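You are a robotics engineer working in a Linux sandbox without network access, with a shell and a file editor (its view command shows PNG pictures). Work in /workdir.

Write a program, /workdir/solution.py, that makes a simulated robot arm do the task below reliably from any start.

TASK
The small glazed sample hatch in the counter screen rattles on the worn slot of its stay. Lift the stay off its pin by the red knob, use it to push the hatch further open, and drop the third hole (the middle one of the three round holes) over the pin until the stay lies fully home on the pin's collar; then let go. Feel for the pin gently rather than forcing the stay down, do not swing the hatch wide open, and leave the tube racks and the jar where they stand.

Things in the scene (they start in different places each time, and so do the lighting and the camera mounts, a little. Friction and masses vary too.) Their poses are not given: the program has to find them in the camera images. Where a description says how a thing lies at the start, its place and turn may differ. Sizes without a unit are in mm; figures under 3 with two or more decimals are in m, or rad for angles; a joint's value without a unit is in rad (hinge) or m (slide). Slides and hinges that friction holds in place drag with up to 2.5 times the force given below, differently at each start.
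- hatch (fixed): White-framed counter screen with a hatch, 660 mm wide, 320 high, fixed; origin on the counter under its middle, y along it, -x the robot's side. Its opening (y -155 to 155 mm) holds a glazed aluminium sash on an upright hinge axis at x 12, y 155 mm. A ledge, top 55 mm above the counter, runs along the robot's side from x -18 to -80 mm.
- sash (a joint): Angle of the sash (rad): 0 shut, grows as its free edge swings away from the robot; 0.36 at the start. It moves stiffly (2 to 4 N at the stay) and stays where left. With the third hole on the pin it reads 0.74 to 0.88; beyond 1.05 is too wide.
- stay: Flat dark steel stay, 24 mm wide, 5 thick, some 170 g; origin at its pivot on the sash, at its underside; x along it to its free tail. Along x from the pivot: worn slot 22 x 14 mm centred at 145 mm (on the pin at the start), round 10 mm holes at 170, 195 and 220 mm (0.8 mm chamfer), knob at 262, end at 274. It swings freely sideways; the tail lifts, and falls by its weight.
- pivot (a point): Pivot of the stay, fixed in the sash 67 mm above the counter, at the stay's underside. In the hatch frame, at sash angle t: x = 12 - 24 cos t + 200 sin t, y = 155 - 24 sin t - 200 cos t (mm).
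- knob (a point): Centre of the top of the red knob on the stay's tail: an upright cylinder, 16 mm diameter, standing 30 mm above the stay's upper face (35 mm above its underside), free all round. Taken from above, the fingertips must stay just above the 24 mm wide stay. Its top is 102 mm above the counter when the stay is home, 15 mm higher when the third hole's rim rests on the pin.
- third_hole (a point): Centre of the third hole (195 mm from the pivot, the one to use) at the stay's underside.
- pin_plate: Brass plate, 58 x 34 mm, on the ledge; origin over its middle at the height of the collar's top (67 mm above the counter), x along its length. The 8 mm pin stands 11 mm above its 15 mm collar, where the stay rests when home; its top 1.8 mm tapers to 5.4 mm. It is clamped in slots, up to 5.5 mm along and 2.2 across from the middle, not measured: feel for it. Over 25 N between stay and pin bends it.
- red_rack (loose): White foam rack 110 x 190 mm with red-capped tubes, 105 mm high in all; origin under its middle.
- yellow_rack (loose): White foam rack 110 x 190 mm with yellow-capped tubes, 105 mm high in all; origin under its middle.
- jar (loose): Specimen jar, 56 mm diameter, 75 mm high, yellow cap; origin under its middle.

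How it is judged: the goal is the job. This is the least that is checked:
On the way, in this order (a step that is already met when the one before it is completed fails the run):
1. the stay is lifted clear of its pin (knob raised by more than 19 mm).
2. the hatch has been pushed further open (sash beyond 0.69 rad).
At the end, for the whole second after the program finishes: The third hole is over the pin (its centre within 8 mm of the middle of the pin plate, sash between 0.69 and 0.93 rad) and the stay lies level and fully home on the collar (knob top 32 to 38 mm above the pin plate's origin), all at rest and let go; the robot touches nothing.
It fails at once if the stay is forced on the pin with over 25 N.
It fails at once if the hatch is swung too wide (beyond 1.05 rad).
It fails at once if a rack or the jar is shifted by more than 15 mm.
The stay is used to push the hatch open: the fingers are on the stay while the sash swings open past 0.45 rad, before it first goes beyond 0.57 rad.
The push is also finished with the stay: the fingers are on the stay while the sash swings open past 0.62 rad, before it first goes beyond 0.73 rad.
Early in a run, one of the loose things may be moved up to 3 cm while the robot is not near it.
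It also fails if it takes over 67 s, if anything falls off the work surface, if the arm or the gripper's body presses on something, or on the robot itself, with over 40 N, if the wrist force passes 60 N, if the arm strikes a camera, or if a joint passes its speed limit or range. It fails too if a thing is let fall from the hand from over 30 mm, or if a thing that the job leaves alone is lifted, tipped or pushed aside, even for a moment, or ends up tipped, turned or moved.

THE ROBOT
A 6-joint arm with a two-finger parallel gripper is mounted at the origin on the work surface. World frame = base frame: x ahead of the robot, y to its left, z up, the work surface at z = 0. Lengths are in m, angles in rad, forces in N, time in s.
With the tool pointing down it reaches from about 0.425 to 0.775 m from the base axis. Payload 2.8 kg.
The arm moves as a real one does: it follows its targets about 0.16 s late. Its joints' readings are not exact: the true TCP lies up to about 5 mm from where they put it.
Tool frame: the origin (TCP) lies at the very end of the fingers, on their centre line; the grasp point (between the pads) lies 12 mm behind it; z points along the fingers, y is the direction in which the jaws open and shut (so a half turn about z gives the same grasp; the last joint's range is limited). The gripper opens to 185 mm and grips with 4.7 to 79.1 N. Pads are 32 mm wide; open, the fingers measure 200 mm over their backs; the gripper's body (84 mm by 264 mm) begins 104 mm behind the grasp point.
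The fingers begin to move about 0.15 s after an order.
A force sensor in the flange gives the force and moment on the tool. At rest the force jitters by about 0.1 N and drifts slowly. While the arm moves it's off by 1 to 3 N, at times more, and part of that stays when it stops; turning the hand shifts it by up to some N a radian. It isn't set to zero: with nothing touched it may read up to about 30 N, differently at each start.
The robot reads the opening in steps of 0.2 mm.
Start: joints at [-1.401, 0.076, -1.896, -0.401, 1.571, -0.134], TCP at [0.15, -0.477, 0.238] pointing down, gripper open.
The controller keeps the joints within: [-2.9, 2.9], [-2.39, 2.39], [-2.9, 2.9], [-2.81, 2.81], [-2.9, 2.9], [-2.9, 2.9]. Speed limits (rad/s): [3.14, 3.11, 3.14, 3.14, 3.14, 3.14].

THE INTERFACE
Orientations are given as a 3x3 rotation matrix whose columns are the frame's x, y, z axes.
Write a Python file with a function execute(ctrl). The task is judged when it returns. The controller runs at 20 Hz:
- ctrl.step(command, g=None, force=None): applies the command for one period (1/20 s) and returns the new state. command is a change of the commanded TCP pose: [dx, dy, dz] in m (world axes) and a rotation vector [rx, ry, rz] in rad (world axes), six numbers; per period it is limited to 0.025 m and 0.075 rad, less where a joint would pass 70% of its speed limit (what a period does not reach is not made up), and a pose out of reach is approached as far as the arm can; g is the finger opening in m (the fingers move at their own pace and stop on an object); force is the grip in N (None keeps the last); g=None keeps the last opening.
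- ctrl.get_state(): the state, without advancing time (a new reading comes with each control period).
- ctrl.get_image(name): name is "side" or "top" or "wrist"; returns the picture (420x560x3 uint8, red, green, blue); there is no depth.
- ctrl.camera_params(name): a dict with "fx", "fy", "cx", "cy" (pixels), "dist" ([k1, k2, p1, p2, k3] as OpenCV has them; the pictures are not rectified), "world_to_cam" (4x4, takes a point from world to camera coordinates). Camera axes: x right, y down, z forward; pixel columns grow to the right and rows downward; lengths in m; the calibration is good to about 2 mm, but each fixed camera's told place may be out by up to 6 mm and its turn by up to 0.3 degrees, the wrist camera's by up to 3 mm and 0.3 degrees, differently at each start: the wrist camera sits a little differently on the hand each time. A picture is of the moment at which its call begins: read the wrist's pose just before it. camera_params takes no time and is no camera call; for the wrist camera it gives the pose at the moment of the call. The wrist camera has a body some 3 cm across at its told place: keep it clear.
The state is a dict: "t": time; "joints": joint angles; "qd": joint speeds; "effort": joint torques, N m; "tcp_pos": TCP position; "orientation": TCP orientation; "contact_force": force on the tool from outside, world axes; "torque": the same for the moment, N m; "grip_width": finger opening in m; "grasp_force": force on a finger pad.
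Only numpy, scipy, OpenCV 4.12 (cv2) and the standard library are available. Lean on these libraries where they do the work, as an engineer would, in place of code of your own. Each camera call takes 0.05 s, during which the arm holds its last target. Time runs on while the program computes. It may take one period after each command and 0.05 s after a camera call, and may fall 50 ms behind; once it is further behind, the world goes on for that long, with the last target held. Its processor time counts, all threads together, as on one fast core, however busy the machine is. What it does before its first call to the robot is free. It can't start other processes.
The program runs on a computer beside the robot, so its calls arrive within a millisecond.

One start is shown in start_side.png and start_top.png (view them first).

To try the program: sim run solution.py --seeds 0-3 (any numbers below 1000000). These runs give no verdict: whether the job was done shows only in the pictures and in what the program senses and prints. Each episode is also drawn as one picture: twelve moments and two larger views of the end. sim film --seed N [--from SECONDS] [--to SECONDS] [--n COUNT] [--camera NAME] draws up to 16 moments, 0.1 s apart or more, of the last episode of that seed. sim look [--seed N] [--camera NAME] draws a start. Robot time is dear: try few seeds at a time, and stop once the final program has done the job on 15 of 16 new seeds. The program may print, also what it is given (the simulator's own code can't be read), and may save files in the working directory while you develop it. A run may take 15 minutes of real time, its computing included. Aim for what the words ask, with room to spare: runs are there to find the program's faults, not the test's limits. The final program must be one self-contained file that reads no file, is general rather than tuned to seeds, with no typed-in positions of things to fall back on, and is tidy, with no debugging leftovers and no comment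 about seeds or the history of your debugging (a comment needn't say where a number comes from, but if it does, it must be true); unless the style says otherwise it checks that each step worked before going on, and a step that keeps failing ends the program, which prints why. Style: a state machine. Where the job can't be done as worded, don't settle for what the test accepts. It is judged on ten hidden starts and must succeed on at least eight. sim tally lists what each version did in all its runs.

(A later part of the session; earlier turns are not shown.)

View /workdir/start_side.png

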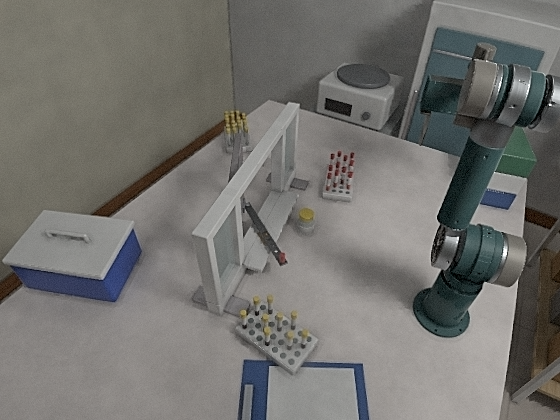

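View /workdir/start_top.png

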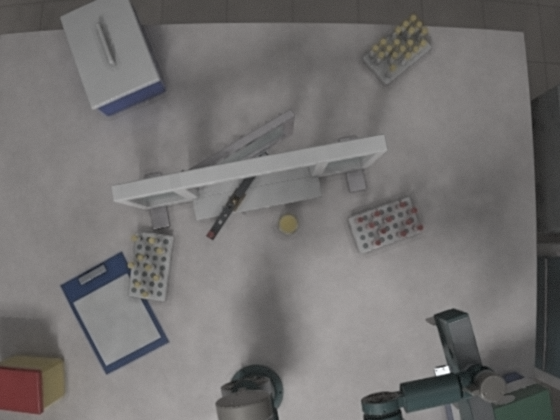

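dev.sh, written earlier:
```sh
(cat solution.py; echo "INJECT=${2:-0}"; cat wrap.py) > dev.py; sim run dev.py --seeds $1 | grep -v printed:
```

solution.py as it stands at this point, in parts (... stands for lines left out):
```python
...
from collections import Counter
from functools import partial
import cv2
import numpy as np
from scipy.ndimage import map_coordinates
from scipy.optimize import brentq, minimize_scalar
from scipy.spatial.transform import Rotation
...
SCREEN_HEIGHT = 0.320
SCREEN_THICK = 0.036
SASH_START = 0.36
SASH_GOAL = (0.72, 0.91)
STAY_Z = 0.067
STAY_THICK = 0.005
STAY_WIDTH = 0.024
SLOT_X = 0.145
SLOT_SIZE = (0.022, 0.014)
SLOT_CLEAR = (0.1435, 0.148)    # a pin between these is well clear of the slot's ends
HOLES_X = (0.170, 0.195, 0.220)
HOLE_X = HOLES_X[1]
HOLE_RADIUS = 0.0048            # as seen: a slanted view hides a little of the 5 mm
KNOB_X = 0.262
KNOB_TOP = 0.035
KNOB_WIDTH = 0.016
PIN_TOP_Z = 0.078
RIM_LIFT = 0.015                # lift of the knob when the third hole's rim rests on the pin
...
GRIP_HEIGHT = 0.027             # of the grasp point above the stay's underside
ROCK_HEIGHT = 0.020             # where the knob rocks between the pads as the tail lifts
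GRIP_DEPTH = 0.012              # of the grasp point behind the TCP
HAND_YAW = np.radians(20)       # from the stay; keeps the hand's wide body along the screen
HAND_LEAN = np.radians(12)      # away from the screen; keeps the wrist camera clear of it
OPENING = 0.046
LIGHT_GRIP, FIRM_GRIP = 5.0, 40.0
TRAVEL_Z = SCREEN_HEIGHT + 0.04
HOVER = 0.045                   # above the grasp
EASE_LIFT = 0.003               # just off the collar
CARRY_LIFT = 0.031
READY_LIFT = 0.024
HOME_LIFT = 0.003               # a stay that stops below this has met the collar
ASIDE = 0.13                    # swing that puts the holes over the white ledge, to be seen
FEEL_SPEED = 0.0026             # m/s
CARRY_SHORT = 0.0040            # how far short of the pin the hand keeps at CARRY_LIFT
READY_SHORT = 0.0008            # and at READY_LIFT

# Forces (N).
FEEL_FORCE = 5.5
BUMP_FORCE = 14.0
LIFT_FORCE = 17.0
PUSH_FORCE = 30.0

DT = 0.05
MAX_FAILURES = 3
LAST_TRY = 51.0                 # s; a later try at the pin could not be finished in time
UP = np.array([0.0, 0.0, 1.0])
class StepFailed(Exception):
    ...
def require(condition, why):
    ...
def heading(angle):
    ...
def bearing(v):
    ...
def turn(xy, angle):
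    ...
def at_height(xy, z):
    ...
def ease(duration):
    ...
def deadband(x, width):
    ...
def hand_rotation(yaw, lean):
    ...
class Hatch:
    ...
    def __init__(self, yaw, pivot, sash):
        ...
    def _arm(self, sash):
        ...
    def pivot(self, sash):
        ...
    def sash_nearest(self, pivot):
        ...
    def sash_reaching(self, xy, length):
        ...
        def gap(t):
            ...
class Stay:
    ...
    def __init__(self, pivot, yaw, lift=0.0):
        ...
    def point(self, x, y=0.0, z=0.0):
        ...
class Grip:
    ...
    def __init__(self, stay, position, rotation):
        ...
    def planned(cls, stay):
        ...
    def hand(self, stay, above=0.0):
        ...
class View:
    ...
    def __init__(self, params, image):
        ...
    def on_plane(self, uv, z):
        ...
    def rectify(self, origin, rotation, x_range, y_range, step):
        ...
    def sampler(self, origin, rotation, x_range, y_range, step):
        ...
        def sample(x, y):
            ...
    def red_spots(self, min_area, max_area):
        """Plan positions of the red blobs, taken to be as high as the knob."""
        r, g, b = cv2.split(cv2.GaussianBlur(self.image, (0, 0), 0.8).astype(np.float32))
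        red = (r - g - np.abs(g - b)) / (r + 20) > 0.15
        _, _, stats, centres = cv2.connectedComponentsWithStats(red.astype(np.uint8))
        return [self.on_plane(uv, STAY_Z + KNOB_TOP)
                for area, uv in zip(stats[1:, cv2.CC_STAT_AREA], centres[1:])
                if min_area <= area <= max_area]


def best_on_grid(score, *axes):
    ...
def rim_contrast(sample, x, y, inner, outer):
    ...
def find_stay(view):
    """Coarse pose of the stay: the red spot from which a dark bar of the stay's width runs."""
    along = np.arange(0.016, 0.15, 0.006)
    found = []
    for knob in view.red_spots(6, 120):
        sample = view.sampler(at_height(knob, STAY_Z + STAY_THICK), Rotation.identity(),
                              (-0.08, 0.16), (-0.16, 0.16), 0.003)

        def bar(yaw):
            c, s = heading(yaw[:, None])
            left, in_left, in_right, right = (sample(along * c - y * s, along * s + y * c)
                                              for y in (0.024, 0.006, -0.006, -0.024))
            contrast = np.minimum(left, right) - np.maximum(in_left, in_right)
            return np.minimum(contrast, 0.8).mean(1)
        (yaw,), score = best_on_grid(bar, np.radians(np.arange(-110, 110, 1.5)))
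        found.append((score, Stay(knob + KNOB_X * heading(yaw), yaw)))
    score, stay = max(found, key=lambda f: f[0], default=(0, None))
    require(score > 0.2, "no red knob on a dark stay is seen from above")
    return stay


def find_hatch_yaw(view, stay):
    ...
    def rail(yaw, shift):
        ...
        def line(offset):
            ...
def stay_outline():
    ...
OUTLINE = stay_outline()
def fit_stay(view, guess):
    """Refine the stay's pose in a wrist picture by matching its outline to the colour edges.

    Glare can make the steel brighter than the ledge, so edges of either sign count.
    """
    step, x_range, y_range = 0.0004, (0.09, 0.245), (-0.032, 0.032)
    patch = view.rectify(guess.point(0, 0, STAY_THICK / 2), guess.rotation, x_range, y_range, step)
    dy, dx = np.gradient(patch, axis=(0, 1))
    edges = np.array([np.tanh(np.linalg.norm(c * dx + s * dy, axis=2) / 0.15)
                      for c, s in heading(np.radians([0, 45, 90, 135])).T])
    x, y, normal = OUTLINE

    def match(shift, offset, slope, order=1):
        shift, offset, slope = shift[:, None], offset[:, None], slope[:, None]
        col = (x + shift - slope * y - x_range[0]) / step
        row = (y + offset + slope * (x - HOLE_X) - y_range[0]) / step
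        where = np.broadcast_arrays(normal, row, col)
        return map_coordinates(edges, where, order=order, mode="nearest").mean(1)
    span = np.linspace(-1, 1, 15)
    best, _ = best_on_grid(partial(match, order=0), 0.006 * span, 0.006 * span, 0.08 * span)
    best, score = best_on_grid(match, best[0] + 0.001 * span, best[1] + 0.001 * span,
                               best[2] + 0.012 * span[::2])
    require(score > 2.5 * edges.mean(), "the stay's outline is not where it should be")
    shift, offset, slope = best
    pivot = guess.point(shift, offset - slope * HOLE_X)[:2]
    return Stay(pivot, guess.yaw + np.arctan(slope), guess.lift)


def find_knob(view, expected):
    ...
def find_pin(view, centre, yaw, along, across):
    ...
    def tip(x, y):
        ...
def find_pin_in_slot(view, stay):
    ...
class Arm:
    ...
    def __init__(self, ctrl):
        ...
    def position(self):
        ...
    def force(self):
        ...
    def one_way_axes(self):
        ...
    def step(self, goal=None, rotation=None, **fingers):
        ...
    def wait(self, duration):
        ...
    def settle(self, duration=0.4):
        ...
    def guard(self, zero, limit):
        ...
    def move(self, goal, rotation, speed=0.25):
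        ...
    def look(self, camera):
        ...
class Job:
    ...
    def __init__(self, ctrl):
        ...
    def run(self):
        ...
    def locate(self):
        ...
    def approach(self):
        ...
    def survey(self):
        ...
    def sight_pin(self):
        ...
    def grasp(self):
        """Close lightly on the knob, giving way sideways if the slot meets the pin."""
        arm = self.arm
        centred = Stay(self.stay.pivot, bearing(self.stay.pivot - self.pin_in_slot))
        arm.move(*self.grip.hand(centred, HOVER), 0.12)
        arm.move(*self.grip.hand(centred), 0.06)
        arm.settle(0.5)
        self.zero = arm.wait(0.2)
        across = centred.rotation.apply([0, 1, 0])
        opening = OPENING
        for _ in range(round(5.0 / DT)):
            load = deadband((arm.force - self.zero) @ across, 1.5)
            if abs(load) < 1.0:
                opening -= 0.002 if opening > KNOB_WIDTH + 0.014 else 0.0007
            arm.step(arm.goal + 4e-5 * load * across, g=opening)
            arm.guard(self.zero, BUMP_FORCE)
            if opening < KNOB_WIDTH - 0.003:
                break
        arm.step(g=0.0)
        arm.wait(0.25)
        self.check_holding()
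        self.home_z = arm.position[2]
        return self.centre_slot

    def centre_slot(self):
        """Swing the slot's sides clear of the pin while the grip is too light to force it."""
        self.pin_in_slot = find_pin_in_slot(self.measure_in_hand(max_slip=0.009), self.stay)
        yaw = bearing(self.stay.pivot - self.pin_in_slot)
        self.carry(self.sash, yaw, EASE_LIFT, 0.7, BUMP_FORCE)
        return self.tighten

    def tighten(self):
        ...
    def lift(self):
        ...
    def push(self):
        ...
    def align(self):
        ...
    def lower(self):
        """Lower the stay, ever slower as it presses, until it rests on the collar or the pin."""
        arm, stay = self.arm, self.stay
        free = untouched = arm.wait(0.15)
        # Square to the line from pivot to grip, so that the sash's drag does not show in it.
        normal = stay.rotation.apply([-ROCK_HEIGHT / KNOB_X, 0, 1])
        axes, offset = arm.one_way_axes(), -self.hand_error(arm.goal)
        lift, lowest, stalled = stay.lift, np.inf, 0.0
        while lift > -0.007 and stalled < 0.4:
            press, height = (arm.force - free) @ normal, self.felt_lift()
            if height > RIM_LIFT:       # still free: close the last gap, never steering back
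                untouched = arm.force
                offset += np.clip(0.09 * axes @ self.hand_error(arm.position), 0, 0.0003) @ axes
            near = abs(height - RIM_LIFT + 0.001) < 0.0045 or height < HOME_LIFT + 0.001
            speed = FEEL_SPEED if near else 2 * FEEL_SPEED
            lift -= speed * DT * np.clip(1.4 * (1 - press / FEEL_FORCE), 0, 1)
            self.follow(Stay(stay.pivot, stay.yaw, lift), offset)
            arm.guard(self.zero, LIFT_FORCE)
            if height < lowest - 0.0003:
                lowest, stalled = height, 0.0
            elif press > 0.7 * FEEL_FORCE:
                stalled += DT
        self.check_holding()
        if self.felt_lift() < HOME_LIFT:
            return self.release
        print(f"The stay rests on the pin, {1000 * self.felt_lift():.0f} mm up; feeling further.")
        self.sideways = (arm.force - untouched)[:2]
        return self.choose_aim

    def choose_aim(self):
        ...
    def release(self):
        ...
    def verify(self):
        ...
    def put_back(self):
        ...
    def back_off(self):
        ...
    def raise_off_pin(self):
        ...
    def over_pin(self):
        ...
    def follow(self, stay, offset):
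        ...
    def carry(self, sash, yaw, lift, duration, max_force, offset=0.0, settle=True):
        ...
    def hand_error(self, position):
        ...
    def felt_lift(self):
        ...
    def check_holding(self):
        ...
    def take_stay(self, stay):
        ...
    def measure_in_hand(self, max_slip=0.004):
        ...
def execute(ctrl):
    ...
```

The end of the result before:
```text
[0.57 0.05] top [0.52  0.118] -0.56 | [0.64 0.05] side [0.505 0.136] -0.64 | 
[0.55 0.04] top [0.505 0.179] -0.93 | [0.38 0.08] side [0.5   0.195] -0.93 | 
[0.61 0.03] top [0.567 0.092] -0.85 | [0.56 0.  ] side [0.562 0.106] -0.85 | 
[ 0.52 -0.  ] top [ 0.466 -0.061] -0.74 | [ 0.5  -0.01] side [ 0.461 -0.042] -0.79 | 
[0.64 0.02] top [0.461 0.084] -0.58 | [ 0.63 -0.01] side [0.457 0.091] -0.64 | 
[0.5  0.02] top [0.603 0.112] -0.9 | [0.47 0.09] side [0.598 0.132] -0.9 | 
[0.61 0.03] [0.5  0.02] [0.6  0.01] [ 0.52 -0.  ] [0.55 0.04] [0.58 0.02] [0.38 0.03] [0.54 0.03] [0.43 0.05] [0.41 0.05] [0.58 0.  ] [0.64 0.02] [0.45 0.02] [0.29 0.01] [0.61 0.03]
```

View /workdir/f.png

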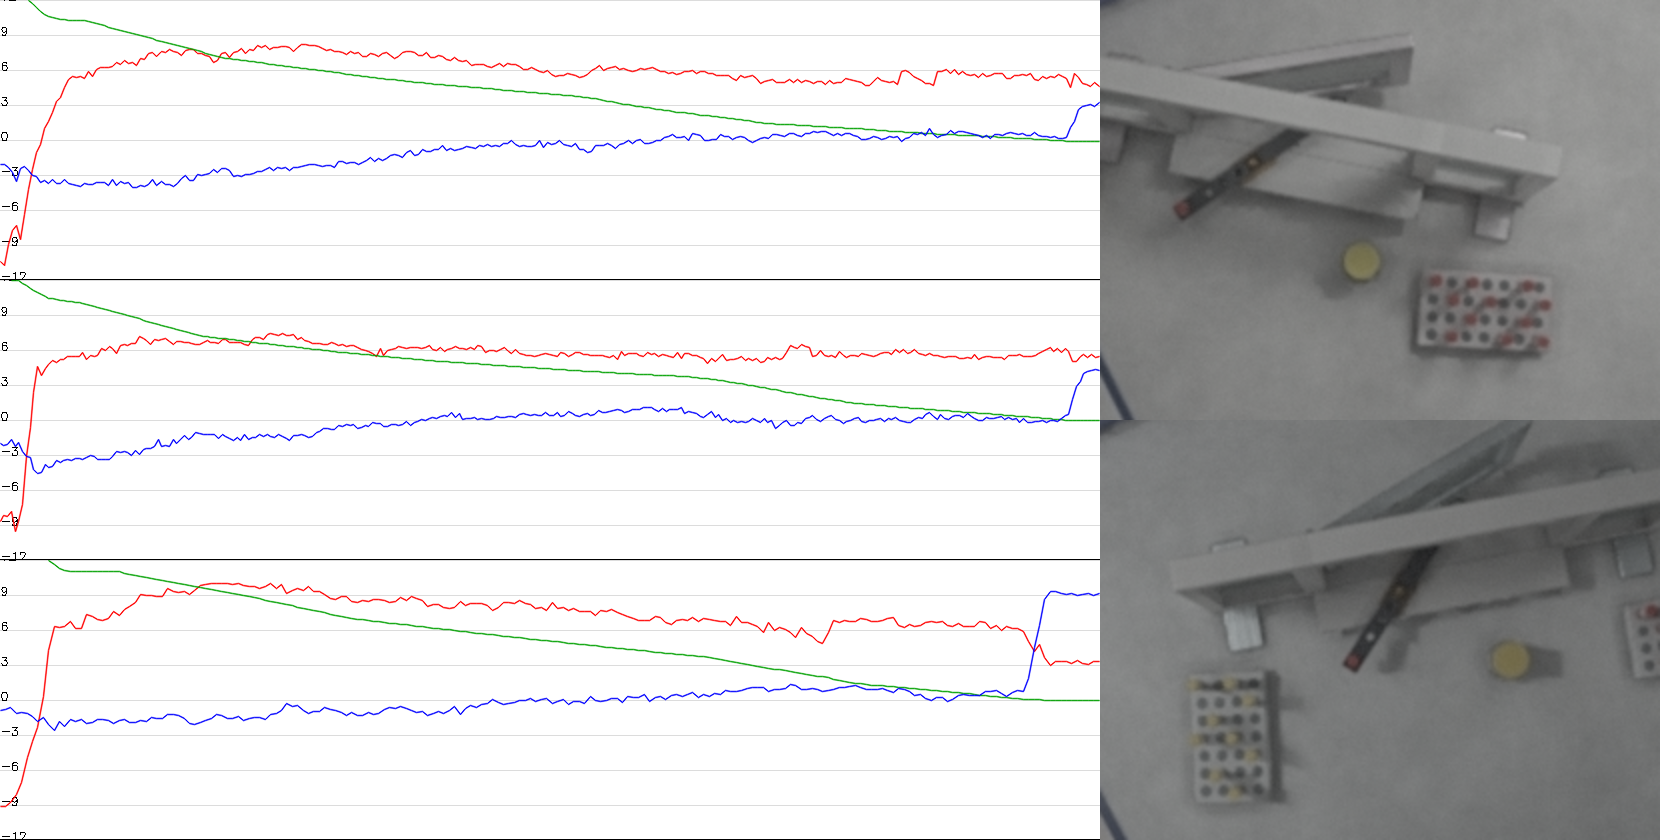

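```bash
cd /workdir; python3 - <<'E'
s=open('solution.py').read()
def rep(a,b,n=1):
    global s
    assert s.count(a)==n,(a,s.count(a))
    s=s.replace(a,b)
rep("free = untouched = arm.wait(0.15)","untouched = arm.wait(0.15)")
rep("""        axes, offset = arm""","""        free = untouched @ normal
        axes, offset = arm""")
rep("press, height = (arm.force - free) @ normal,","press, height = arm.force @ normal - free,")
rep("""            lift -= speed * DT * np.clip(1.4 * (1 - press / FEEL_FORCE), 0, 1)
""","""            drop = speed * DT * np.clip(1.2 * (1 - press / FEEL_FORCE), 0, 1)
            free += np.clip(press, -PAD_SPRING * drop, PAD_SPRING * drop)
            lift -= drop
""")
rep("FEEL_FORCE = 5.5\n","FEEL_FORCE = 4.5\nPAD_SPRING = 400.0              # N/m; a slower rise is the knob rocking in the pads, not a touch\n")
rep('score > 0.2, "no red','score > 0.12, "no red')
open('solution.py','w').write(s)
E
for s in $(seq 20 49); do sim look --seed $s --camera top >/dev/null; done
cat > t14.py <<'E'
from solution import *
import solution as S,pickle,glob,sys
c=pickle.load(open(glob.glob('d/top_*')[0],'rb'))['top'][0]
def req(c,w):
    f=sys._getframe(1).f_locals
    print(np.round(sorted([x[0] for x in f['found']])[::-1][:2],2) if 'found' in f else '%.2f'%f['score'],end=' ')
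S.require=req
for i in range(20,50):
    im=cv2.imread('pics/look_%d.png'%i)[...,::-1].copy();v=View(c,im);s=find_stay(v);y=find_hatch_yaw(v,s)
    u=cv2.projectPoints(s.point(KNOB_X,0,.035)[None],cv2.Rodrigues(v.R)[0],v.t,v.K,v.dist)[0].ravel().round().astype(int)
    r,g,b=cv2.split(cv2.GaussianBlur(im,(0,0),.8).astype('f4'));red=((r-g-abs(g-b))/(r+20))[u[1]-6:u[1]+7,u[0]-6:u[0]+7]
    print(i,s.point(KNOB_X)[:2].round(2),np.degrees([y,y-s.yaw]).round(1),'%.2f'%red.max(),(red>.15).sum())
E
python3 t14.py
```

```text
[0.63 0.1 ] 0.71 20 [0.52 0.04] [-7. 43.] 0.27 34
[0.3  0.01] 0.67 21 [0.43 0.12] [ 6.5 43. ] 0.21 21
[0.44 0.02] 0.65 22 [ 0.51 -0.07] [11. 43.] 0.22 22
[0.3  0.05] 0.64 23 [0.51 0.01] [-3.5 45. ] 0.20 16
[0.6  0.07] 0.80 24 [0.43 0.03] [ 5.5 43.5] 0.30 45
[0.38 0.  ] 0.68 25 [0.47 0.04] [ 2.  44.5] 0.21 18
[0.42 0.03] 0.75 26 [0.51 0.04] [-4. 43.] 0.28 45
[0.44 0.04] 0.70 27 [0.43 0.06] [-5. 45.] 0.23 29
[0.24 0.05] 0.76 28 [0.55 0.08] [ 7.  43.5] 0.22 27
[0.3 0. ] 0.72 29 [ 0.47 -0.  ] [ 2.5 43.5] 0.23 30
[0.69 0.03] 0.68 30 [ 0.5 -0. ] [ 6.5 43. ] 0.27 35
[0.49 0.08] 0.80 31 [0.42 0.05] [12. 44.] 0.23 23
[0.63 0.01] 0.79 32 [ 0.46 -0.03] [ 7.  43.5] 0.28 41
[0.59 0.02] 0.77 33 [0.56 0.06] [ 4.5 42.5] 0.27 32
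[0.35 0.03] 0.73 34 [0.48 0.18] [-8.  43.5] 0.22 20
[0.46 0.02] 0.80 35 [0.46 0.03] [ 2.5 43.5] 0.29 42
[0.37 0.01] 0.67 36 [0.5 0. ] [ 3.5 44.5] 0.21 22
[ WARN:0@1.550] global loadsave.cpp:275 findDecoder imread_('pics/look_37.png'): can't open/read file: check file path/integrity
Traceback (most recent call last):
  File "/workdir/t14.py", line 9, in <module>
    im=cv2.imread('pics/look_%d.png'%i)[...,::-1].copy();v=View(c,im);s=find_stay(v);y=find_hatch_yaw(v,s)
       ~~~~~~~~~~~~~~~~~~~~~~~~~~~~~~~~^^^^^^^^^^
TypeError: 'NoneType' object is not subscriptable
```

```bash
cd /workdir; sim look --seed 37 --camera top; ls pics | grep look | tr '\n' ' '; sed -i 's|(r + 20) > 0.15|(r + 20) > 0.10|' solution.py; sed -i 's/range(20,50)/range(20,37)/;s/red>.15/red>.10/' t14.py; python3 t14.py; sh dev.sh 31,28,15
```

```text
picture: /workdir/pics/look_37.png
look_1.png look_10.png look_11.png look_12.png look_13.png look_14.png look_15.png look_16.png look_17.png look_18.png look_19.png look_2.png look_20.png look_21.png look_22.png look_23.png look_24.png look_25.png look_26.png look_27.png look_28.png look_29.png look_3.png look_30.png look_31.png look_32.png look_33.png look_34.png look_35.png look_36.png look_37.png look_4.png look_5.png look_6.png look_7.png look_8.png look_9.png [0.63 0.1 ] 0.71 20 [0.51 0.04] [-7. 43.] 0.27 48
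[0.3  0.01] 0.67 21 [0.43 0.12] [ 6.5 43. ] 0.21 42
[0.45 0.02] 0.66 22 [ 0.51 -0.07] [11. 43.] 0.22 47
[0.3  0.05] 0.63 23 [0.51 0.01] [-3.5 43.5] 0.20 34
[0.59 0.07] 0.81 24 [0.43 0.03] [ 5.5 43.5] 0.30 59
[0.38 0.01] 0.68 25 [0.47 0.04] [ 1.5 42.5] 0.21 37
[0.42 0.03] 0.75 26 [0.51 0.04] [-4. 43.] 0.28 65
[0.45 0.04] 0.71 27 [0.43 0.06] [-5.  43.5] 0.23 46
[0.24 0.05] 0.76 28 [0.55 0.08] [ 7.  43.5] 0.22 44
[0.31 0.  ] 0.72 29 [ 0.47 -0.  ] [ 2.5 43.5] 0.23 48
[0.7  0.03] 0.67 30 [ 0.5 -0. ] [ 6.5 43. ] 0.27 53
[0.48 0.08] 0.80 31 [0.42 0.05] [12. 44.] 0.23 39
[0.63 0.01] 0.79 32 [ 0.46 -0.03] [ 7.  43.5] 0.28 61
[0.58 0.02] 0.78 33 [0.56 0.06] [ 4.5 42.5] 0.27 49
[0.35 0.02] 0.74 34 [0.48 0.18] [-8.  43.5] 0.22 36
[0.46 0.02] 0.80 35 [0.46 0.03] [ 2.5 43.5] 0.29 57
[0.37 0.01] 0.67 36 [0.5 0. ] [ 3.5 44.5] 0.21 41
seed 31: ran (34.62 s, 0.12 s of it while the program computed)
  peaks (forces smoothed over 0.04 s; joint_speed as a share of its limit): {'wrist_N': 8.98, 'joint_speed': 0.28}
    6058
      0.0 locate  | stay 0.61 hatch_yaw 0.74
      6.0 survey  | outline 0.76 pin 0.94
      7.5 sight_pin dpin [0.7 0.1] off [-2.8 -0.4] | pin 0.90
     12.3 grasp F along 1.1 across 1.2 up 1.3 | 
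     13.4 centre_slot F along 2.0 across 1.2 up 5.3 off [-2.7 -0. ] | outline 0.83 slip 5.1 pin 0.96
     14.0 tighten F along 3.4 across 0.7 up -0.9 off [-3.5  0.1] | outline 0.80 slip 0.4 pin 0.94
     16.8 lift F along 5.6 across 1.0 up -0.9 | outline 0.88 slip 0.7
     20.4 push F along 6.0 across 2.6 up -0.9 | outline 0.91 slip 0.3
     22.4 align F along 9.3 across 2.0 up -0.9 err [ 2.8 -0.7] | 
     30.7 lower F along 6.4 across 2.8 up 8.0 rimerr [0.1 0. ] end -0.3 sash 0.779 Fz@rim 3.7 | 
     33.3 release F along 3.8 across 1.3 up 7.1 | 
     33.3 verify  | pin 0.99 miss 0.1
    Done: the third hole is on the pin and the stay lies on the collar.
seed 28: ran (34.17 s, 0.12 s of it while the program computed)
  peaks (forces smoothed over 0.04 s; joint_speed as a share of its limit): {'wrist_N': 9.44, 'joint_speed': 0.3}
    7284
      0.0 locate  | stay 0.43 hatch_yaw 0.69
      5.5 survey  | outline 0.61 pin 0.95
      7.2 sight_pin dpin [-1.7  1.1] off [-5.  -1.8] | pin 0.79
     11.9 grasp F along 1.1 across 1.0 up 0.6 | 
     13.1 centre_slot F along 3.5 across 1.7 up 7.3 off [-2.9 -0. ] | outline 0.68 slip 0.9 pin 0.94
     13.7 tighten F along 1.7 across 0.9 up -1.2 off [-2.9 -0.1] | outline 0.65 slip 0.1 pin 0.96
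     16.5 lift F along 4.8 across 1.3 up -1.0 | outline 0.61 slip 0.5
     20.1 push F along 5.8 across 3.6 up -1.2 | outline 0.70 slip 0.5
     22.0 align F along 9.3 across 2.6 up -0.5 err [ 2.9 -1.5] | 
     30.2 lower F along 7.2 across 2.1 up 8.1 rimerr [0. 0.] end -0.3 sash 0.773 Fz@rim 2.9 | 
     32.8 release F along 4.3 across 0.8 up 6.8 | 
     32.8 verify  | pin 0.99 miss 0.2
    Done: the third hole is on the pin and the stay lies on the collar.
seed 15: ran (35.08 s, 0.18 s of it while the program computed)
  peaks (forces smoothed over 0.04 s; joint_speed as a share of its limit): {'wrist_N': 11.06, 'joint_speed': 0.29}
    9442
      0.0 locate  | stay 0.29 hatch_yaw 0.73
      5.9 survey  | outline 0.53 pin 0.87
      7.6 sight_pin dpin [-2.3 -0.9] off [-2.8 -0.4] | pin 0.67
     12.4 grasp F along 1.4 across 1.5 up 0.3 | 
     13.6 centre_slot F along 6.4 across 0.7 up -0.2 off [-0.3 -0. ] | outline 0.57 slip 1.0 pin 0.92
     14.2 tighten F along 7.1 across 0.5 up -3.4 off [-0.1 -0.1] | outline 0.55 slip 0.3 pin 0.92
     17.0 lift F along 8.3 across 1.7 up -3.7 | outline 0.64 slip 0.5
     20.6 push F along 8.0 across 3.5 up -1.5 | outline 0.72 slip 0.1
     22.5 align F along 10.8 across 1.8 up -1.6 err [ 2.6 -0.8] | 
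     31.1 lower F along 8.3 across 6.5 up 9.1 rimerr [0.1 0. ] end -0.4 sash 0.783 Fz@rim 4.0 | 
     33.7 release F along 6.5 across 4.3 up 7.8 | 
     33.7 verify  | pin 0.99 miss 1.1
    Done: the third hole is on the pin and the stay lies on the collar.
seed 15 drawn, picture: /workdir/pics/film_44_15.png
seed 28 drawn, picture: /workdir/pics/film_44_28.png
seed 31 drawn, picture: /workdir/pics/film_44_31.png
3 run
```

```bash
cd /workdir; sed -i 's/range(20,37)/range(7,20)/' t14.py; python3 t14.py; python3 - <<'E'
s=open('solution.py').read()
def rep(a,b,n=1):
    global s
    assert s.count(a)==n,(a,s.count(a))
    s=s.replace(a,b)
rep("""    best, _ = best_on_grid(partial(match, order=0), 0.006 * span, 0.006 * span, 0.08 * span)
""","""    best, _ = best_on_grid(partial(match, order=0),
                           0.006 * span, np.linspace(-0.008, 0.008, 21), 0.08 * span)
""")
rep("max_slip=0.009","max_slip=0.010")
rep("""        self.home_z = arm.position[2]
""","""        self.stay, self.home_z = centred, arm.position[2]
""")
open('solution.py','w').write(s)
E
cat solution.py; awk 'length>100' solution.py
```

```text
[0.56 0.01] 0.66 7 [0.49 0.15] [-1.5 41. ] 0.28 50
[0.3  0.07] 0.75 8 [0.45 0.12] [ 3.  45.5] 0.14 13
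[0.35 0.03] 0.63 9 [0.53 0.08] [ 3.5 44.5] 0.25 44
[0.38 0.08] 0.72 10 [0.55 0.16] [-10.5  44. ] 0.24 46
[0.47 0.07] 0.78 11 [0.43 0.04] [-11.   43.5] 0.25 54
[0.3  0.02] 0.66 12 [0.53 0.03] [-1.5 44. ] 0.21 42
[0.49 0.07] 0.70 13 [0.55 0.13] [-7.5 42.5] 0.26 50
[0.39 0.03] 0.75 14 [0.58 0.01] [-5.5 44.5] 0.26 54
[0.43 0.01] 0.71 15 [0.52 0.1 ] [-5.5 43. ] 0.27 55
[0.39 0.02] 0.73 16 [0.48 0.1 ] [-4. 43.] 0.29 60
[0.47 0.04] 0.73 17 [ 0.48 -0.02] [ 3.  42.5] 0.26 60
[0.61 0.02] 0.77 18 [0.52 0.23] [-10.   41.5] 0.29 56
[0.47 0.04] 0.74 19 [0.53 0.09] [-3. 44.] 0.27 51
"""Move the hatch stay from its worn slot to the third hole.

The top camera finds the stay and the screen; the wrist camera then measures the stay and the
pin. The hand grips the knob and follows the stay's linkage (sash angle, heading, lift), then
lowers the hole slowly until it feels the stay rest. If that is on the pin and not on the
collar, it lifts again and moves the way the pin's taper pushed.

A joint of this arm that reverses stands still for a few mrad, so the last millimetres to the
pin are always covered in the same direction.
"""
from collections import Counter
from functools import partial

import cv2
import numpy as np
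from scipy.ndimage import map_coordinates
from scipy.optimize import brentq, minimize_scalar
from scipy.spatial.transform import Rotation

cv2.setNumThreads(1)

# The hatch and its stay (m, rad). Positions along the stay count from its pivot.
SCREEN_HEIGHT = 0.320
SCREEN_THICK = 0.036
SASH_START = 0.36
SASH_GOAL = (0.72, 0.91)
STAY_Z = 0.067
STAY_THICK = 0.005
STAY_WIDTH = 0.024
SLOT_X = 0.145
SLOT_SIZE = (0.022, 0.014)
SLOT_CLEAR = (0.1435, 0.148)    # a pin between these is well clear of the slot's ends
HOLES_X = (0.170, 0.195, 0.220)
HOLE_X = HOLES_X[1]
HOLE_RADIUS = 0.0048            # as seen: a slanted view hides a little of the 5 mm
KNOB_X = 0.262
KNOB_TOP = 0.035
KNOB_WIDTH = 0.016
PIN_TOP_Z = 0.078
RIM_LIFT = 0.015                # lift of the knob when the third hole's rim rests on the pin

# How the hand works.
GRIP_HEIGHT = 0.027             # of the grasp point above the stay's underside
ROCK_HEIGHT = 0.020             # where the knob rocks between the pads as the tail lifts
GRIP_DEPTH = 0.012              # of the grasp point behind the TCP
HAND_YAW = np.radians(20)       # from the stay; keeps the hand's wide body along the screen
HAND_LEAN = np.radians(12)      # away from the screen; keeps the wrist camera clear of it
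OPENING = 0.046
LIGHT_GRIP, FIRM_GRIP = 5.0, 40.0
TRAVEL_Z = SCREEN_HEIGHT + 0.04
HOVER = 0.045                   # above the grasp
EASE_LIFT = 0.003               # just off the collar
CARRY_LIFT = 0.031
READY_LIFT = 0.024
HOME_LIFT = 0.003               # a stay that stops below this has met the collar
ASIDE = 0.13                    # swing that puts the holes over the white ledge, to be seen
FEEL_SPEED = 0.0026             # m/s
CARRY_SHORT = 0.0040            # how far short of the pin the hand keeps at CARRY_LIFT
READY_SHORT = 0.0008            # and at READY_LIFT

# Forces (N).
FEEL_FORCE = 4.5
PAD_SPRING = 400.0              # N/m; a slower rise is the knob rocking in the pads, not a touch
BUMP_FORCE = 14.0
LIFT_FORCE = 17.0
PUSH_FORCE = 30.0

DT = 0.05
MAX_FAILURES = 3
LAST_TRY = 51.0                 # s; a later try at the pin could not be finished in time
UP = np.array([0.0, 0.0, 1.0])


class StepFailed(Exception):
    """A step did not do what it should; the message says how."""


def require(condition, why):
    if not condition:
        raise StepFailed(why)


# ---------------------------------------------------------------- geometry

def heading(angle):
    return np.array([np.cos(angle), np.sin(angle)])


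def bearing(v):
    return np.arctan2(v[1], v[0])


def turn(xy, angle):
    c, s = heading(angle)
    return np.asarray(xy) @ np.array([[c, s], [-s, c]])


def at_height(xy, z):
    xy = np.asarray(xy, float)
    return np.concatenate([xy, np.full(xy.shape[:-1] + (1,), z)], -1)


def ease(duration):
    """Progress from 0 to 1, one value per control period, starting and ending at rest."""
    u = np.linspace(0, 1, max(2, int(np.ceil(duration / DT))) + 1)[1:]
    return u * u * (3 - 2 * u)


def deadband(x, width):
    return x - np.clip(x, -width, width)


def hand_rotation(yaw, lean):
    return Rotation.from_euler("ZYX", [yaw, -lean, np.pi])


class Hatch:
    """The screen's place on the counter, fixed by where the pivot is at one sash angle."""

    def __init__(self, yaw, pivot, sash):
        self.yaw = yaw
        self.origin = pivot - self._arm(sash)

    def _arm(self, sash):
        return turn([0.012, 0.155] + turn([-0.024, -0.200], sash), self.yaw)

    def pivot(self, sash):
        return self.origin + self._arm(sash)

    def sash_nearest(self, pivot):
        return minimize_scalar(lambda t: np.sum((self.pivot(t) - pivot) ** 2), bounds=(0, 1.4)).x

    def sash_reaching(self, xy, length):
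        """The sash angle at which the pivot is `length` from the point `xy`."""
        def gap(t):
            return np.linalg.norm(self.pivot(t) - xy) - length
        require(gap(0.1) < 0 < gap(1.4), "the stay's measured place does not fit the hatch")
        return brentq(gap, 0.1, 1.4)


class Stay:
    """A pose of the stay: its pivot in plan, the bearing from tail to pivot, the knob's lift."""

    def __init__(self, pivot, yaw, lift=0.0):
        self.pivot, self.yaw, self.lift = pivot, yaw, lift
        self.rotation = Rotation.from_euler("ZY", [yaw + np.pi, -np.arcsin(lift / KNOB_X)])

    def point(self, x, y=0.0, z=0.0):
        return at_height(self.pivot, STAY_Z) + self.rotation.apply([x, y, z])


class Grip:
    """The hand's pose relative to the knob. It turns with the stay but does not pitch with it."""

    def __init__(self, stay, position, rotation):
        unturn = Rotation.from_euler("Z", -stay.yaw)
        self.offset = unturn.apply(position - stay.point(KNOB_X, 0, ROCK_HEIGHT))
        self.rotation = unturn * rotation

    @classmethod
    def planned(cls, stay):
        rotation = hand_rotation(stay.yaw + HAND_YAW, HAND_LEAN)
        tcp = stay.point(KNOB_X, 0, GRIP_HEIGHT) + rotation.apply([0, 0, GRIP_DEPTH])
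        return cls(stay, tcp, rotation)

    def hand(self, stay, above=0.0):
        yaw = Rotation.from_euler("Z", stay.yaw)
        position = stay.point(KNOB_X, 0, ROCK_HEIGHT) + yaw.apply(self.offset) + above * UP
        return position, yaw * self.rotation


# ---------------------------------------------------------------- vision

class View:
    """A picture with its camera's calibration."""

    def __init__(self, params, image):
        self.image = image
        self.K = np.array([[params["fx"], 0, params["cx"]],
                           [0, params["fy"], params["cy"]], [0, 0, 1]])
        self.dist = np.asarray(params["dist"], float)
        pose = np.asarray(params["world_to_cam"])
        self.R, self.t = pose[:3, :3], pose[:3, 3]

    def on_plane(self, uv, z):
        """Where the ray through a pixel meets the height z."""
        ideal = cv2.undistortPoints(np.reshape(uv, (1, 1, 2)), self.K, self.dist).ravel()
        eye, ray = -self.t @ self.R, np.append(ideal, 1) @ self.R
        return (eye + ray * (z - eye[2]) / ray[2])[:2]

    def rectify(self, origin, rotation, x_range, y_range, step):
        """Log colours of part of a plane, with its x along the columns and y down the rows."""
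        corner = origin + rotation.apply([x_range[0], y_range[0], 0])
        axes = self.R @ rotation.as_matrix()[:, :2] * step
        plane_to_cam = np.column_stack([axes, self.R @ corner + self.t])
        size = (int(np.ptp(x_range) / step) + 1, int(np.ptp(y_range) / step) + 1)
        maps = cv2.initUndistortRectifyMap(self.K, self.dist, np.linalg.inv(plane_to_cam),
                                           np.eye(3), size, cv2.CV_32FC1)
        patch = cv2.remap(self.image.astype(np.float32), *maps, cv2.INTER_LINEAR,
                          borderMode=cv2.BORDER_REPLICATE)
        return np.log(cv2.GaussianBlur(patch, (0, 0), 1.0) + 15)

    def sampler(self, origin, rotation, x_range, y_range, step):
        """Log brightness of the red channel as a function of (x, y) in a plane."""
        patch = self.rectify(origin, rotation, x_range, y_range, step)[..., 0]

        def sample(x, y):
            x, y = np.broadcast_arrays(x, y)
            where = [(y - y_range[0]) / step, (x - x_range[0]) / step]
            return map_coordinates(patch, where, order=1, mode="nearest")
        return sample

    def red_spots(self, min_area, max_area):
        """Plan positions of the red blobs, taken to be as high as the knob."""
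        r, g, b = cv2.split(cv2.GaussianBlur(self.image, (0, 0), 0.8).astype(np.float32))
        red = (r - g - np.abs(g - b)) / (r + 20) > 0.10
        _, _, stats, centres = cv2.connectedComponentsWithStats(red.astype(np.uint8))
        return [self.on_plane(uv, STAY_Z + KNOB_TOP)
                for area, uv in zip(stats[1:, cv2.CC_STAT_AREA], centres[1:])
                if min_area <= area <= max_area]


def best_on_grid(score, *axes):
    """The grid point with the highest score, and that score."""
    grid = [g.ravel() for g in np.meshgrid(*axes)]
    values = score(*grid)
    best = values.argmax()
    return np.array([g[best] for g in grid]), values[best]


def rim_contrast(sample, x, y, inner, outer):
    """How much brighter circles about the points (x, y) are inside than outside, -1 to 1."""
    c, s = heading(np.linspace(0, 2 * np.pi, 24, endpoint=False))
    x, y = np.asarray(x)[..., None], np.asarray(y)[..., None]
    step = sample(x + inner * c, y + inner * s) - sample(x + outer * c, y + outer * s)
    return np.tanh(step / 0.3).mean(-1)


def find_stay(view):
    """Coarse pose of the stay: the red spot from which a dark bar of the stay's width runs."""
    along = np.arange(0.016, 0.15, 0.006)
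    found = []
    for knob in view.red_spots(6, 120):
        sample = view.sampler(at_height(knob, STAY_Z + STAY_THICK), Rotation.identity(),
                              (-0.08, 0.16), (-0.16, 0.16), 0.003)

        def bar(yaw):
            c, s = heading(yaw[:, None])
            left, in_left, in_right, right = (sample(along * c - y * s, along * s + y * c)
                                              for y in (0.024, 0.006, -0.006, -0.024))
            contrast = np.minimum(left, right) - np.maximum(in_left, in_right)
            return np.minimum(contrast, 0.8).mean(1)
        (yaw,), score = best_on_grid(bar, np.radians(np.arange(-110, 110, 1.5)))
        found.append((score, Stay(knob + KNOB_X * heading(yaw), yaw)))
    score, stay = max(found, key=lambda f: f[0], default=(0, None))
    require(score > 0.12, "no red knob on a dark stay is seen from above")
    return stay


def find_hatch_yaw(view, stay):
    """The screen's turn: that at which its white top rail lies where the stay's pivot puts it."""
    sample = view.sampler(at_height(stay.pivot, SCREEN_HEIGHT), Rotation.identity(),
                          (-0.3, 0.2), (-0.4, 0.45), 0.002)
    along = np.linspace(-0.3, 0.3, 60)
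    pivot = Hatch(0.0, np.zeros(2), SASH_START).origin

    def rail(yaw, shift):
        c, s = heading(yaw[:, None])

        def line(offset):
            x, y = pivot[0] + shift[:, None] + offset, pivot[1] + along
            return sample(x * c - y * s, x * s + y * c)
        half = SCREEN_THICK / 2
        steps = [line(side * (half - 0.003)) - line(side * (half + 0.003)) for side in (-1, 1)]
        return np.tanh(np.array(steps) / 0.15).mean((0, 2))
    (yaw, _), score = best_on_grid(rail, stay.yaw + np.radians(np.arange(20, 70, 0.5)),
                                   np.arange(-0.026, 0.027, 0.002))
    require(score > 0.2, "the screen's top rail is not seen from above")
    return yaw


def stay_outline():
    """Points (x, y) on the stay's edges, slot and holes, with their normals in 45 degree steps."""
    points = []
    for side in (-1, 1):
        points += [(x, side * STAY_WIDTH / 2, 2) for x in np.linspace(0.10, 0.232, 30)]
        points += [(SLOT_X + u * SLOT_SIZE[0], side * SLOT_SIZE[1] / 2, 2)
                   for u in np.linspace(-0.4, 0.4, 6)]
        points += [(SLOT_X + side * SLOT_SIZE[0] / 2, u * SLOT_SIZE[1], 0)
                   for u in np.linspace(-0.35, 0.35, 4)]
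    for x in HOLES_X:
        for angle in np.radians(np.arange(7.5, 360, 15)):
            points.append((*([x, 0] + HOLE_RADIUS * heading(angle)), round(angle / np.pi * 4) % 4))
    return np.array(points).T


OUTLINE = stay_outline()


def fit_stay(view, guess):
    """Refine the stay's pose in a wrist picture by matching its outline to the colour edges.

    Glare can make the steel brighter than the ledge, so edges of either sign count.
    """
    step, x_range, y_range = 0.0004, (0.09, 0.245), (-0.032, 0.032)
    patch = view.rectify(guess.point(0, 0, STAY_THICK / 2), guess.rotation, x_range, y_range, step)
    dy, dx = np.gradient(patch, axis=(0, 1))
    edges = np.array([np.tanh(np.linalg.norm(c * dx + s * dy, axis=2) / 0.15)
                      for c, s in heading(np.radians([0, 45, 90, 135])).T])
    x, y, normal = OUTLINE

    def match(shift, offset, slope, order=1):
        shift, offset, slope = shift[:, None], offset[:, None], slope[:, None]
        col = (x + shift - slope * y - x_range[0]) / step
        row = (y + offset + slope * (x - HOLE_X) - y_range[0]) / step
        where = np.broadcast_arrays(normal, row, col)
        return map_coordinates(edges, where, order=order, mode="nearest").mean(1)
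    span = np.linspace(-1, 1, 15)
    best, _ = best_on_grid(partial(match, order=0),
                           0.006 * span, np.linspace(-0.008, 0.008, 21), 0.08 * span)
    best, score = best_on_grid(match, best[0] + 0.001 * span, best[1] + 0.001 * span,
                               best[2] + 0.012 * span[::2])
    require(score > 2.5 * edges.mean(), "the stay's outline is not where it should be")
    shift, offset, slope = best
    pivot = guess.point(shift, offset - slope * HOLE_X)[:2]
    return Stay(pivot, guess.yaw + np.arctan(slope), guess.lift)


def find_knob(view, expected):
    spots = [s for s in view.red_spots(120, 2000) if np.linalg.norm(s - expected) < 0.035]
    require(spots, "the knob is not seen below the hand")
    return min(spots, key=lambda s: np.linalg.norm(s - expected))


def find_pin(view, centre, yaw, along, across):
    """The pin's bright tip, sought within +-along and +-across of a point in plan."""
    sample = view.sampler(at_height(centre, PIN_TOP_Z), Rotation.from_euler("Z", yaw),
                          (-0.016, 0.016), (-0.012, 0.012), 0.0003)

    def tip(x, y):
        return rim_contrast(sample, x, y, 0.0022, 0.0044)
    xy, score = best_on_grid(tip, np.arange(-along, along, 0.0002),
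                             np.arange(-across, across, 0.0002))
    require(score > 0.25, "the pin's tip is not seen")
< truncated lines 358-394 >
... **fingers)
        self.goal, self.goal_rotation = goal, rotation

    def wait(self, duration):
        """Hold the pose; return the mean force at the end of the wait."""
        forces = []
        for _ in range(round(duration / DT)):
            self.step()
            forces.append(self.force)
        return np.mean(forces[-4:], 0)

    def settle(self, duration=0.4):
        self.wait(duration)
        require(np.linalg.norm(self.goal - self.position) < 0.008, "the arm is not at its goal")

    def guard(self, zero, limit):
        """Stop, and fail the step, if the force is further than `limit` from `zero`."""
        force = np.linalg.norm(self.force - zero)
        if force > limit:
            self.step(self.position)
            raise StepFailed(f"unexpected force of {force:.0f} N on the hand")

    def move(self, goal, rotation, speed=0.25):
        """A straight, guarded move through free space."""
        start, start_rotation, zero = self.goal, self.goal_rotation, self.force
        swing = (rotation * start_rotation.inv()).as_rotvec()
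        duration = 1.5 * max(np.linalg.norm(goal - start) / speed, np.linalg.norm(swing) / 0.7)
        for u in ease(duration):
            self.step(start + u * (goal - start), Rotation.from_rotvec(u * swing) * start_rotation)
            self.guard(zero, BUMP_FORCE)

    def look(self, camera):
        return View(self.ctrl.camera_params(camera), self.ctrl.get_image(camera))


# ---------------------------------------------------------------- the job

class Job:
    """The state machine. Each state does one step, checks it and returns the next state."""

    def __init__(self, ctrl):
        self.arm = Arm(ctrl)
        self.hatch = self.stay = self.grip = None
        self.pin = None                 # as seen from where the hole is lowered on it
        self.pin_in_slot = None         # as seen in one picture with the slot
        self.sash = SASH_START
        self.zero = None                # force reading with nothing touched, beside the knob
        self.home_z = None              # TCP height with the knob gripped and the stay level
        self.aim = np.zeros(2)          # offset from the sighted pin at which to feel for it
        self.sideways = None            # how the pin pushed the stay when it last rested on it
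        self.ring = list(np.radians([0, 120, 240, 60, 180, 300]))

    def run(self):
        recovery = {self.grasp: self.back_off, self.centre_slot: self.back_off,
                    self.tighten: self.back_off, self.lift: self.put_back,
                    self.put_back: self.back_off, self.align: self.raise_off_pin,
                    self.lower: self.raise_off_pin}
        failures = Counter()
        state = self.locate
        while state:
            name = state.__name__
            try:
                state = state()
            except StepFailed as why:
                failures[name] += 1
                if failures[name] >= MAX_FAILURES or self.arm.state["t"] > LAST_TRY:
                    print(f"Stopped in '{name}': {why}.")
                    return
                print(f"'{name}' failed: {why}; trying again.")
                self.arm.wait(0.3)
                state = recovery.get(state, state)
        print("Done: the third hole is on the pin and the stay lies on the collar.")

    # States, in order.

    def locate(self):
        view = self.arm.look("top")
        self.stay = find_stay(view)
        self.hatch = Hatch(find_hatch_yaw(view, self.stay), self.stay.pivot, self.sash)
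        self.grip = Grip.planned(self.stay)
        return self.approach

    def approach(self):
        """Go round the base, higher than the screen, and come down above the knob."""
        arm = self.arm
        hover, rotation = self.grip.hand(self.stay, HOVER)
        above = hover[:2] - 0.02 * heading(self.hatch.yaw)
        halfway = (bearing(arm.goal) + bearing(above)) / 2
        radius = min(np.linalg.norm(arm.goal[:2]), np.linalg.norm(above))
        arm.step(g=OPENING, force=LIGHT_GRIP)
        arm.move(at_height(radius * heading(halfway), TRAVEL_Z), hand_rotation(halfway, 0), 0.35)
        arm.move(at_height(above, TRAVEL_Z), rotation, 0.35)
        arm.move(hover, rotation)
        arm.settle(0.6)
        return self.survey

    def survey(self):
        """Measure the stay, and the pin in its slot, from above the knob."""
        view = self.arm.look("wrist")
        knob = find_knob(view, self.stay.point(KNOB_X)[:2])
        guess = Stay(knob + KNOB_X * heading(self.stay.yaw), self.stay.yaw)
        self.take_stay(fit_stay(view, guess))
        self.pin = self.pin_in_slot = find_pin_in_slot(view, self.stay)
        self.grip = Grip.planned(self.stay)
        return self.sight_pin

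    def sight_pin(self):
        """See the pin from where the hand will lower the hole on it: camera errors then cancel."""
        sash, yaw = self.over_pin()
        self.arm.move(*self.grip.hand(Stay(self.hatch.pivot(sash), yaw), HOVER), 0.12)
        self.arm.settle(0.6)
        self.pin = find_pin(self.arm.look("wrist"), self.pin, self.stay.yaw, 0.0045, 0.0045)
        return self.grasp

    def grasp(self):
        """Close lightly on the knob, giving way sideways if the slot meets the pin."""
        arm = self.arm
        centred = Stay(self.stay.pivot, bearing(self.stay.pivot - self.pin_in_slot))
        arm.move(*self.grip.hand(centred, HOVER), 0.12)
        arm.move(*self.grip.hand(centred), 0.06)
        arm.settle(0.5)
        self.zero = arm.wait(0.2)
        across = centred.rotation.apply([0, 1, 0])
        opening = OPENING
        for _ in range(round(5.0 / DT)):
            load = deadband((arm.force - self.zero) @ across, 1.5)
            if abs(load) < 1.0:
                opening -= 0.002 if opening > KNOB_WIDTH + 0.014 else 0.0007
            arm.step(arm.goal + 4e-5 * load * across, g=opening)
            arm.guard(self.zero, BUMP_FORCE)
            if opening < KNOB_WIDTH - 0.003:
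                break
        arm.step(g=0.0)
        arm.wait(0.25)
        self.check_holding()
        self.stay, self.home_z = centred, arm.position[2]
        return self.centre_slot

    def centre_slot(self):
        """Swing the slot's sides clear of the pin while the grip is too light to force it."""
        self.pin_in_slot = find_pin_in_slot(self.measure_in_hand(max_slip=0.010), self.stay)
        yaw = bearing(self.stay.pivot - self.pin_in_slot)
        self.carry(self.sash, yaw, EASE_LIFT, 0.7, BUMP_FORCE)
        return self.tighten

    def tighten(self):
        for force in np.linspace(LIGHT_GRIP, FIRM_GRIP, 8):
            self.arm.step(force=force)
            self.arm.guard(self.zero, BUMP_FORCE)
        self.arm.wait(0.2)
        self.check_holding()
        require(self.arm.state["grasp_force"] > FIRM_GRIP / 2, "the grip stays light")
        self.pin_in_slot = find_pin_in_slot(self.measure_in_hand(), self.stay)
        return self.lift

    def lift(self):
        """Ease the slot's ends clear of the pin, then raise the tail."""
        reach = np.linalg.norm(self.stay.pivot - self.pin_in_slot)
        sash = self.hatch.sash_reaching(self.pin_in_slot, np.clip(reach, *SLOT_CLEAR))
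        yaw = bearing(self.hatch.pivot(sash) - self.pin_in_slot)
        self.carry(sash, yaw, 2 * EASE_LIFT, 0.8, LIFT_FORCE, settle=False)
        self.carry(sash, yaw, CARRY_LIFT, 1.6, LIFT_FORCE)
        require(self.felt_lift() > CARRY_LIFT - 0.006, "the stay has not come up")
        self.measure_in_hand()
        return self.push

    def push(self):
        """Push the sash open, ending with the stay beside the pin."""
        sash, yaw = self.over_pin()
        self.carry(sash, yaw + ASIDE, CARRY_LIFT, 3.2, PUSH_FORCE)
        self.measure_in_hand()
        require(abs(self.sash - self.over_pin()[0]) < 0.1, "the hatch has not opened as planned")
        return self.align

    def align(self):
        """Bring the hole nearly over the pin, with a run-up that sets the joints' directions."""
        sash, yaw = self.over_pin()
        back = -self.arm.one_way_axes().sum(0)
        duration = 0.5 + 4 * abs(self.stay.yaw - yaw)
        self.carry(sash, yaw, CARRY_LIFT, duration, PUSH_FORCE, CARRY_SHORT * back, settle=False)
        self.carry(sash, yaw, READY_LIFT, 0.5, PUSH_FORCE, READY_SHORT * back)
        require(self.felt_lift() > RIM_LIFT + 0.004, "the stay is not clear of the pin")
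        return self.lower

    def lower(self):
        """Lower the stay, ever slower as it presses, until it rests on the collar or the pin."""
        arm, stay = self.arm, self.stay
        untouched = arm.wait(0.15)
        # Square to the line from pivot to grip, so that the sash's drag does not show in it.
        normal = stay.rotation.apply([-ROCK_HEIGHT / KNOB_X, 0, 1])
        free = untouched @ normal
        axes, offset = arm.one_way_axes(), -self.hand_error(arm.goal)
        lift, lowest, stalled = stay.lift, np.inf, 0.0
        while lift > -0.007 and stalled < 0.4:
            press, height = arm.force @ normal - free, self.felt_lift()
            if height > RIM_LIFT:       # still free: close the last gap, never steering back
                untouched = arm.force
                offset += np.clip(0.09 * axes @ self.hand_error(arm.position), 0, 0.0003) @ axes
            near = abs(height - RIM_LIFT + 0.001) < 0.0045 or height < HOME_LIFT + 0.001
            speed = FEEL_SPEED if near else 2 * FEEL_SPEED
            drop = speed * DT * np.clip(1.2 * (1 - press / FEEL_FORCE), 0, 1)
            free += np.clip(press, -PAD_SPRING * drop, PAD_SPRING * drop)
            lift -= drop
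            self.follow(Stay(stay.pivot, stay.yaw, lift), offset)
            arm.guard(self.zero, LIFT_FORCE)
            if height < lowest - 0.0003:
                lowest, stalled = height, 0.0
            elif press > 0.7 * FEEL_FORCE:
                stalled += DT
        self.check_holding()
        if self.felt_lift() < HOME_LIFT:
            return self.release
        print(f"The stay rests on the pin, {1000 * self.felt_lift():.0f} mm up; feeling further.")
        self.sideways = (arm.force - untouched)[:2]
        return self.choose_aim

    def choose_aim(self):
        """Go the way the pin's taper pushed; if it met the flat, try the next place round it."""
        push = np.linalg.norm(self.sideways)
        if push > 2.0 and self.felt_lift() < RIM_LIFT - 0.001:
            reached = self.aim - self.hand_error(self.arm.position)[:2]
            self.aim = reached + 0.0018 * self.sideways / push
        else:
            require(self.ring, "the pin is not found under the hole")
            self.aim = 0.004 * heading(self.stay.yaw + self.ring.pop(0))
        return self.raise_off_pin

    def release(self):
        arm = self.arm
        arm.step(force=LIGHT_GRIP)
        arm.wait(0.3)
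        arm.step(g=OPENING)
        arm.wait(0.7)
        require(arm.state["grip_width"] > OPENING - 0.005, "the fingers have not opened")
        self.stay = Stay(self.stay.pivot, self.stay.yaw)
        arm.move(*self.grip.hand(self.stay, HOVER), 0.08)
        arm.settle(0.6)
        return self.verify

    def verify(self):
        """The pin's tip must show through the stay at the third hole's distance from the knob."""
        view = self.arm.look("wrist")
        pin = find_pin(view, self.pin, self.stay.yaw, 0.0045, 0.0045)
        knob = find_knob(view, self.stay.point(KNOB_X)[:2])
        miss = abs(np.linalg.norm(knob - pin) - (KNOB_X - HOLE_X))
        require(miss < 0.008, f"the pin is {1000 * miss:.0f} mm from the third hole")
        return None

    # States that recover from a failure.

    def put_back(self):
        self.arm.step(force=LIGHT_GRIP)
        self.carry(self.sash, self.stay.yaw, 0.0, 2.0, LIFT_FORCE, settle=False)
        return self.back_off

    def back_off(self):
        self.arm.step(g=OPENING, force=LIGHT_GRIP)
        self.arm.wait(0.7)
        self.arm.move(self.arm.goal + HOVER * UP, self.arm.goal_rotation, 0.08)
        self.arm.settle(0.6)
        return self.survey

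    def raise_off_pin(self):
        self.carry(self.sash, self.stay.yaw, CARRY_LIFT, 0.6, PUSH_FORCE, settle=False)
        require(self.arm.state["t"] < LAST_TRY, "there is no time to feel for the pin again")
        return self.align

    # Helpers.

    def over_pin(self):
        """The sash angle and stay heading that put the third hole over the pin."""
        target = self.pin + self.aim
        sash = self.hatch.sash_reaching(target, HOLE_X)
        require(SASH_GOAL[0] < sash < SASH_GOAL[1], f"the hatch would open to {sash:.2f} rad")
        return sash, bearing(self.hatch.pivot(sash) - target)

    def follow(self, stay, offset):
        self.stay = stay
        position, rotation = self.grip.hand(stay)
        self.arm.step(position + offset, rotation)

    def carry(self, sash, yaw, lift, duration, max_force, offset=0.0, settle=True):
        """Take the gripped stay to another pose of its linkage, or `offset` beside that."""
        start = np.array([self.sash, self.stay.yaw, self.stay.lift])
        start_offset = -self.hand_error(self.arm.goal)
        for u in ease(duration):
            self.sash, *rest = start + u * ([sash, yaw, lift] - start)
            stay = Stay(self.hatch.pivot(self.sash), *rest)
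            self.follow(stay, (1 - u) * start_offset + u * offset)
            self.arm.guard(self.zero, max_force)
        if settle:
            self.arm.settle(0.35)
        self.check_holding()

    def hand_error(self, position):
        """From a TCP position to where the stay's pose puts the TCP."""
        return self.grip.hand(self.stay)[0] - position

    def felt_lift(self):
        return self.arm.position[2] - self.home_z

    def check_holding(self):
        width = self.arm.state["grip_width"]
        require(abs(width - KNOB_WIDTH) < 0.004 and self.arm.state["grasp_force"] > LIGHT_GRIP / 2,
                f"the fingers do not hold the knob (opening {1000 * width:.0f} mm)")

    def take_stay(self, stay):
        """Adopt a measured pose of the stay, and bring the hatch's model into line with it."""
        if self.zero is not None:           # untouched, the sash is still at its start
            self.sash = self.hatch.sash_nearest(stay.pivot)
        self.stay, self.hatch = stay, Hatch(self.hatch.yaw, stay.pivot, self.sash)

    def measure_in_hand(self, max_slip=0.004):
        """Measure how the stay lies in the hand; return the picture."""
        view = self.arm.look("wrist")
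        stay = fit_stay(view, Stay(self.stay.pivot, self.stay.yaw, self.felt_lift()))
        slip = np.linalg.norm(self.grip.hand(stay)[0] - self.arm.position)
        require(slip < max_slip, f"the stay has slipped {1000 * slip:.0f} mm in the hand")
        self.take_stay(stay)
        self.grip = Grip(stay, self.arm.position, self.arm.goal_rotation)
        return view


def execute(ctrl):
    Job(ctrl).run()
```

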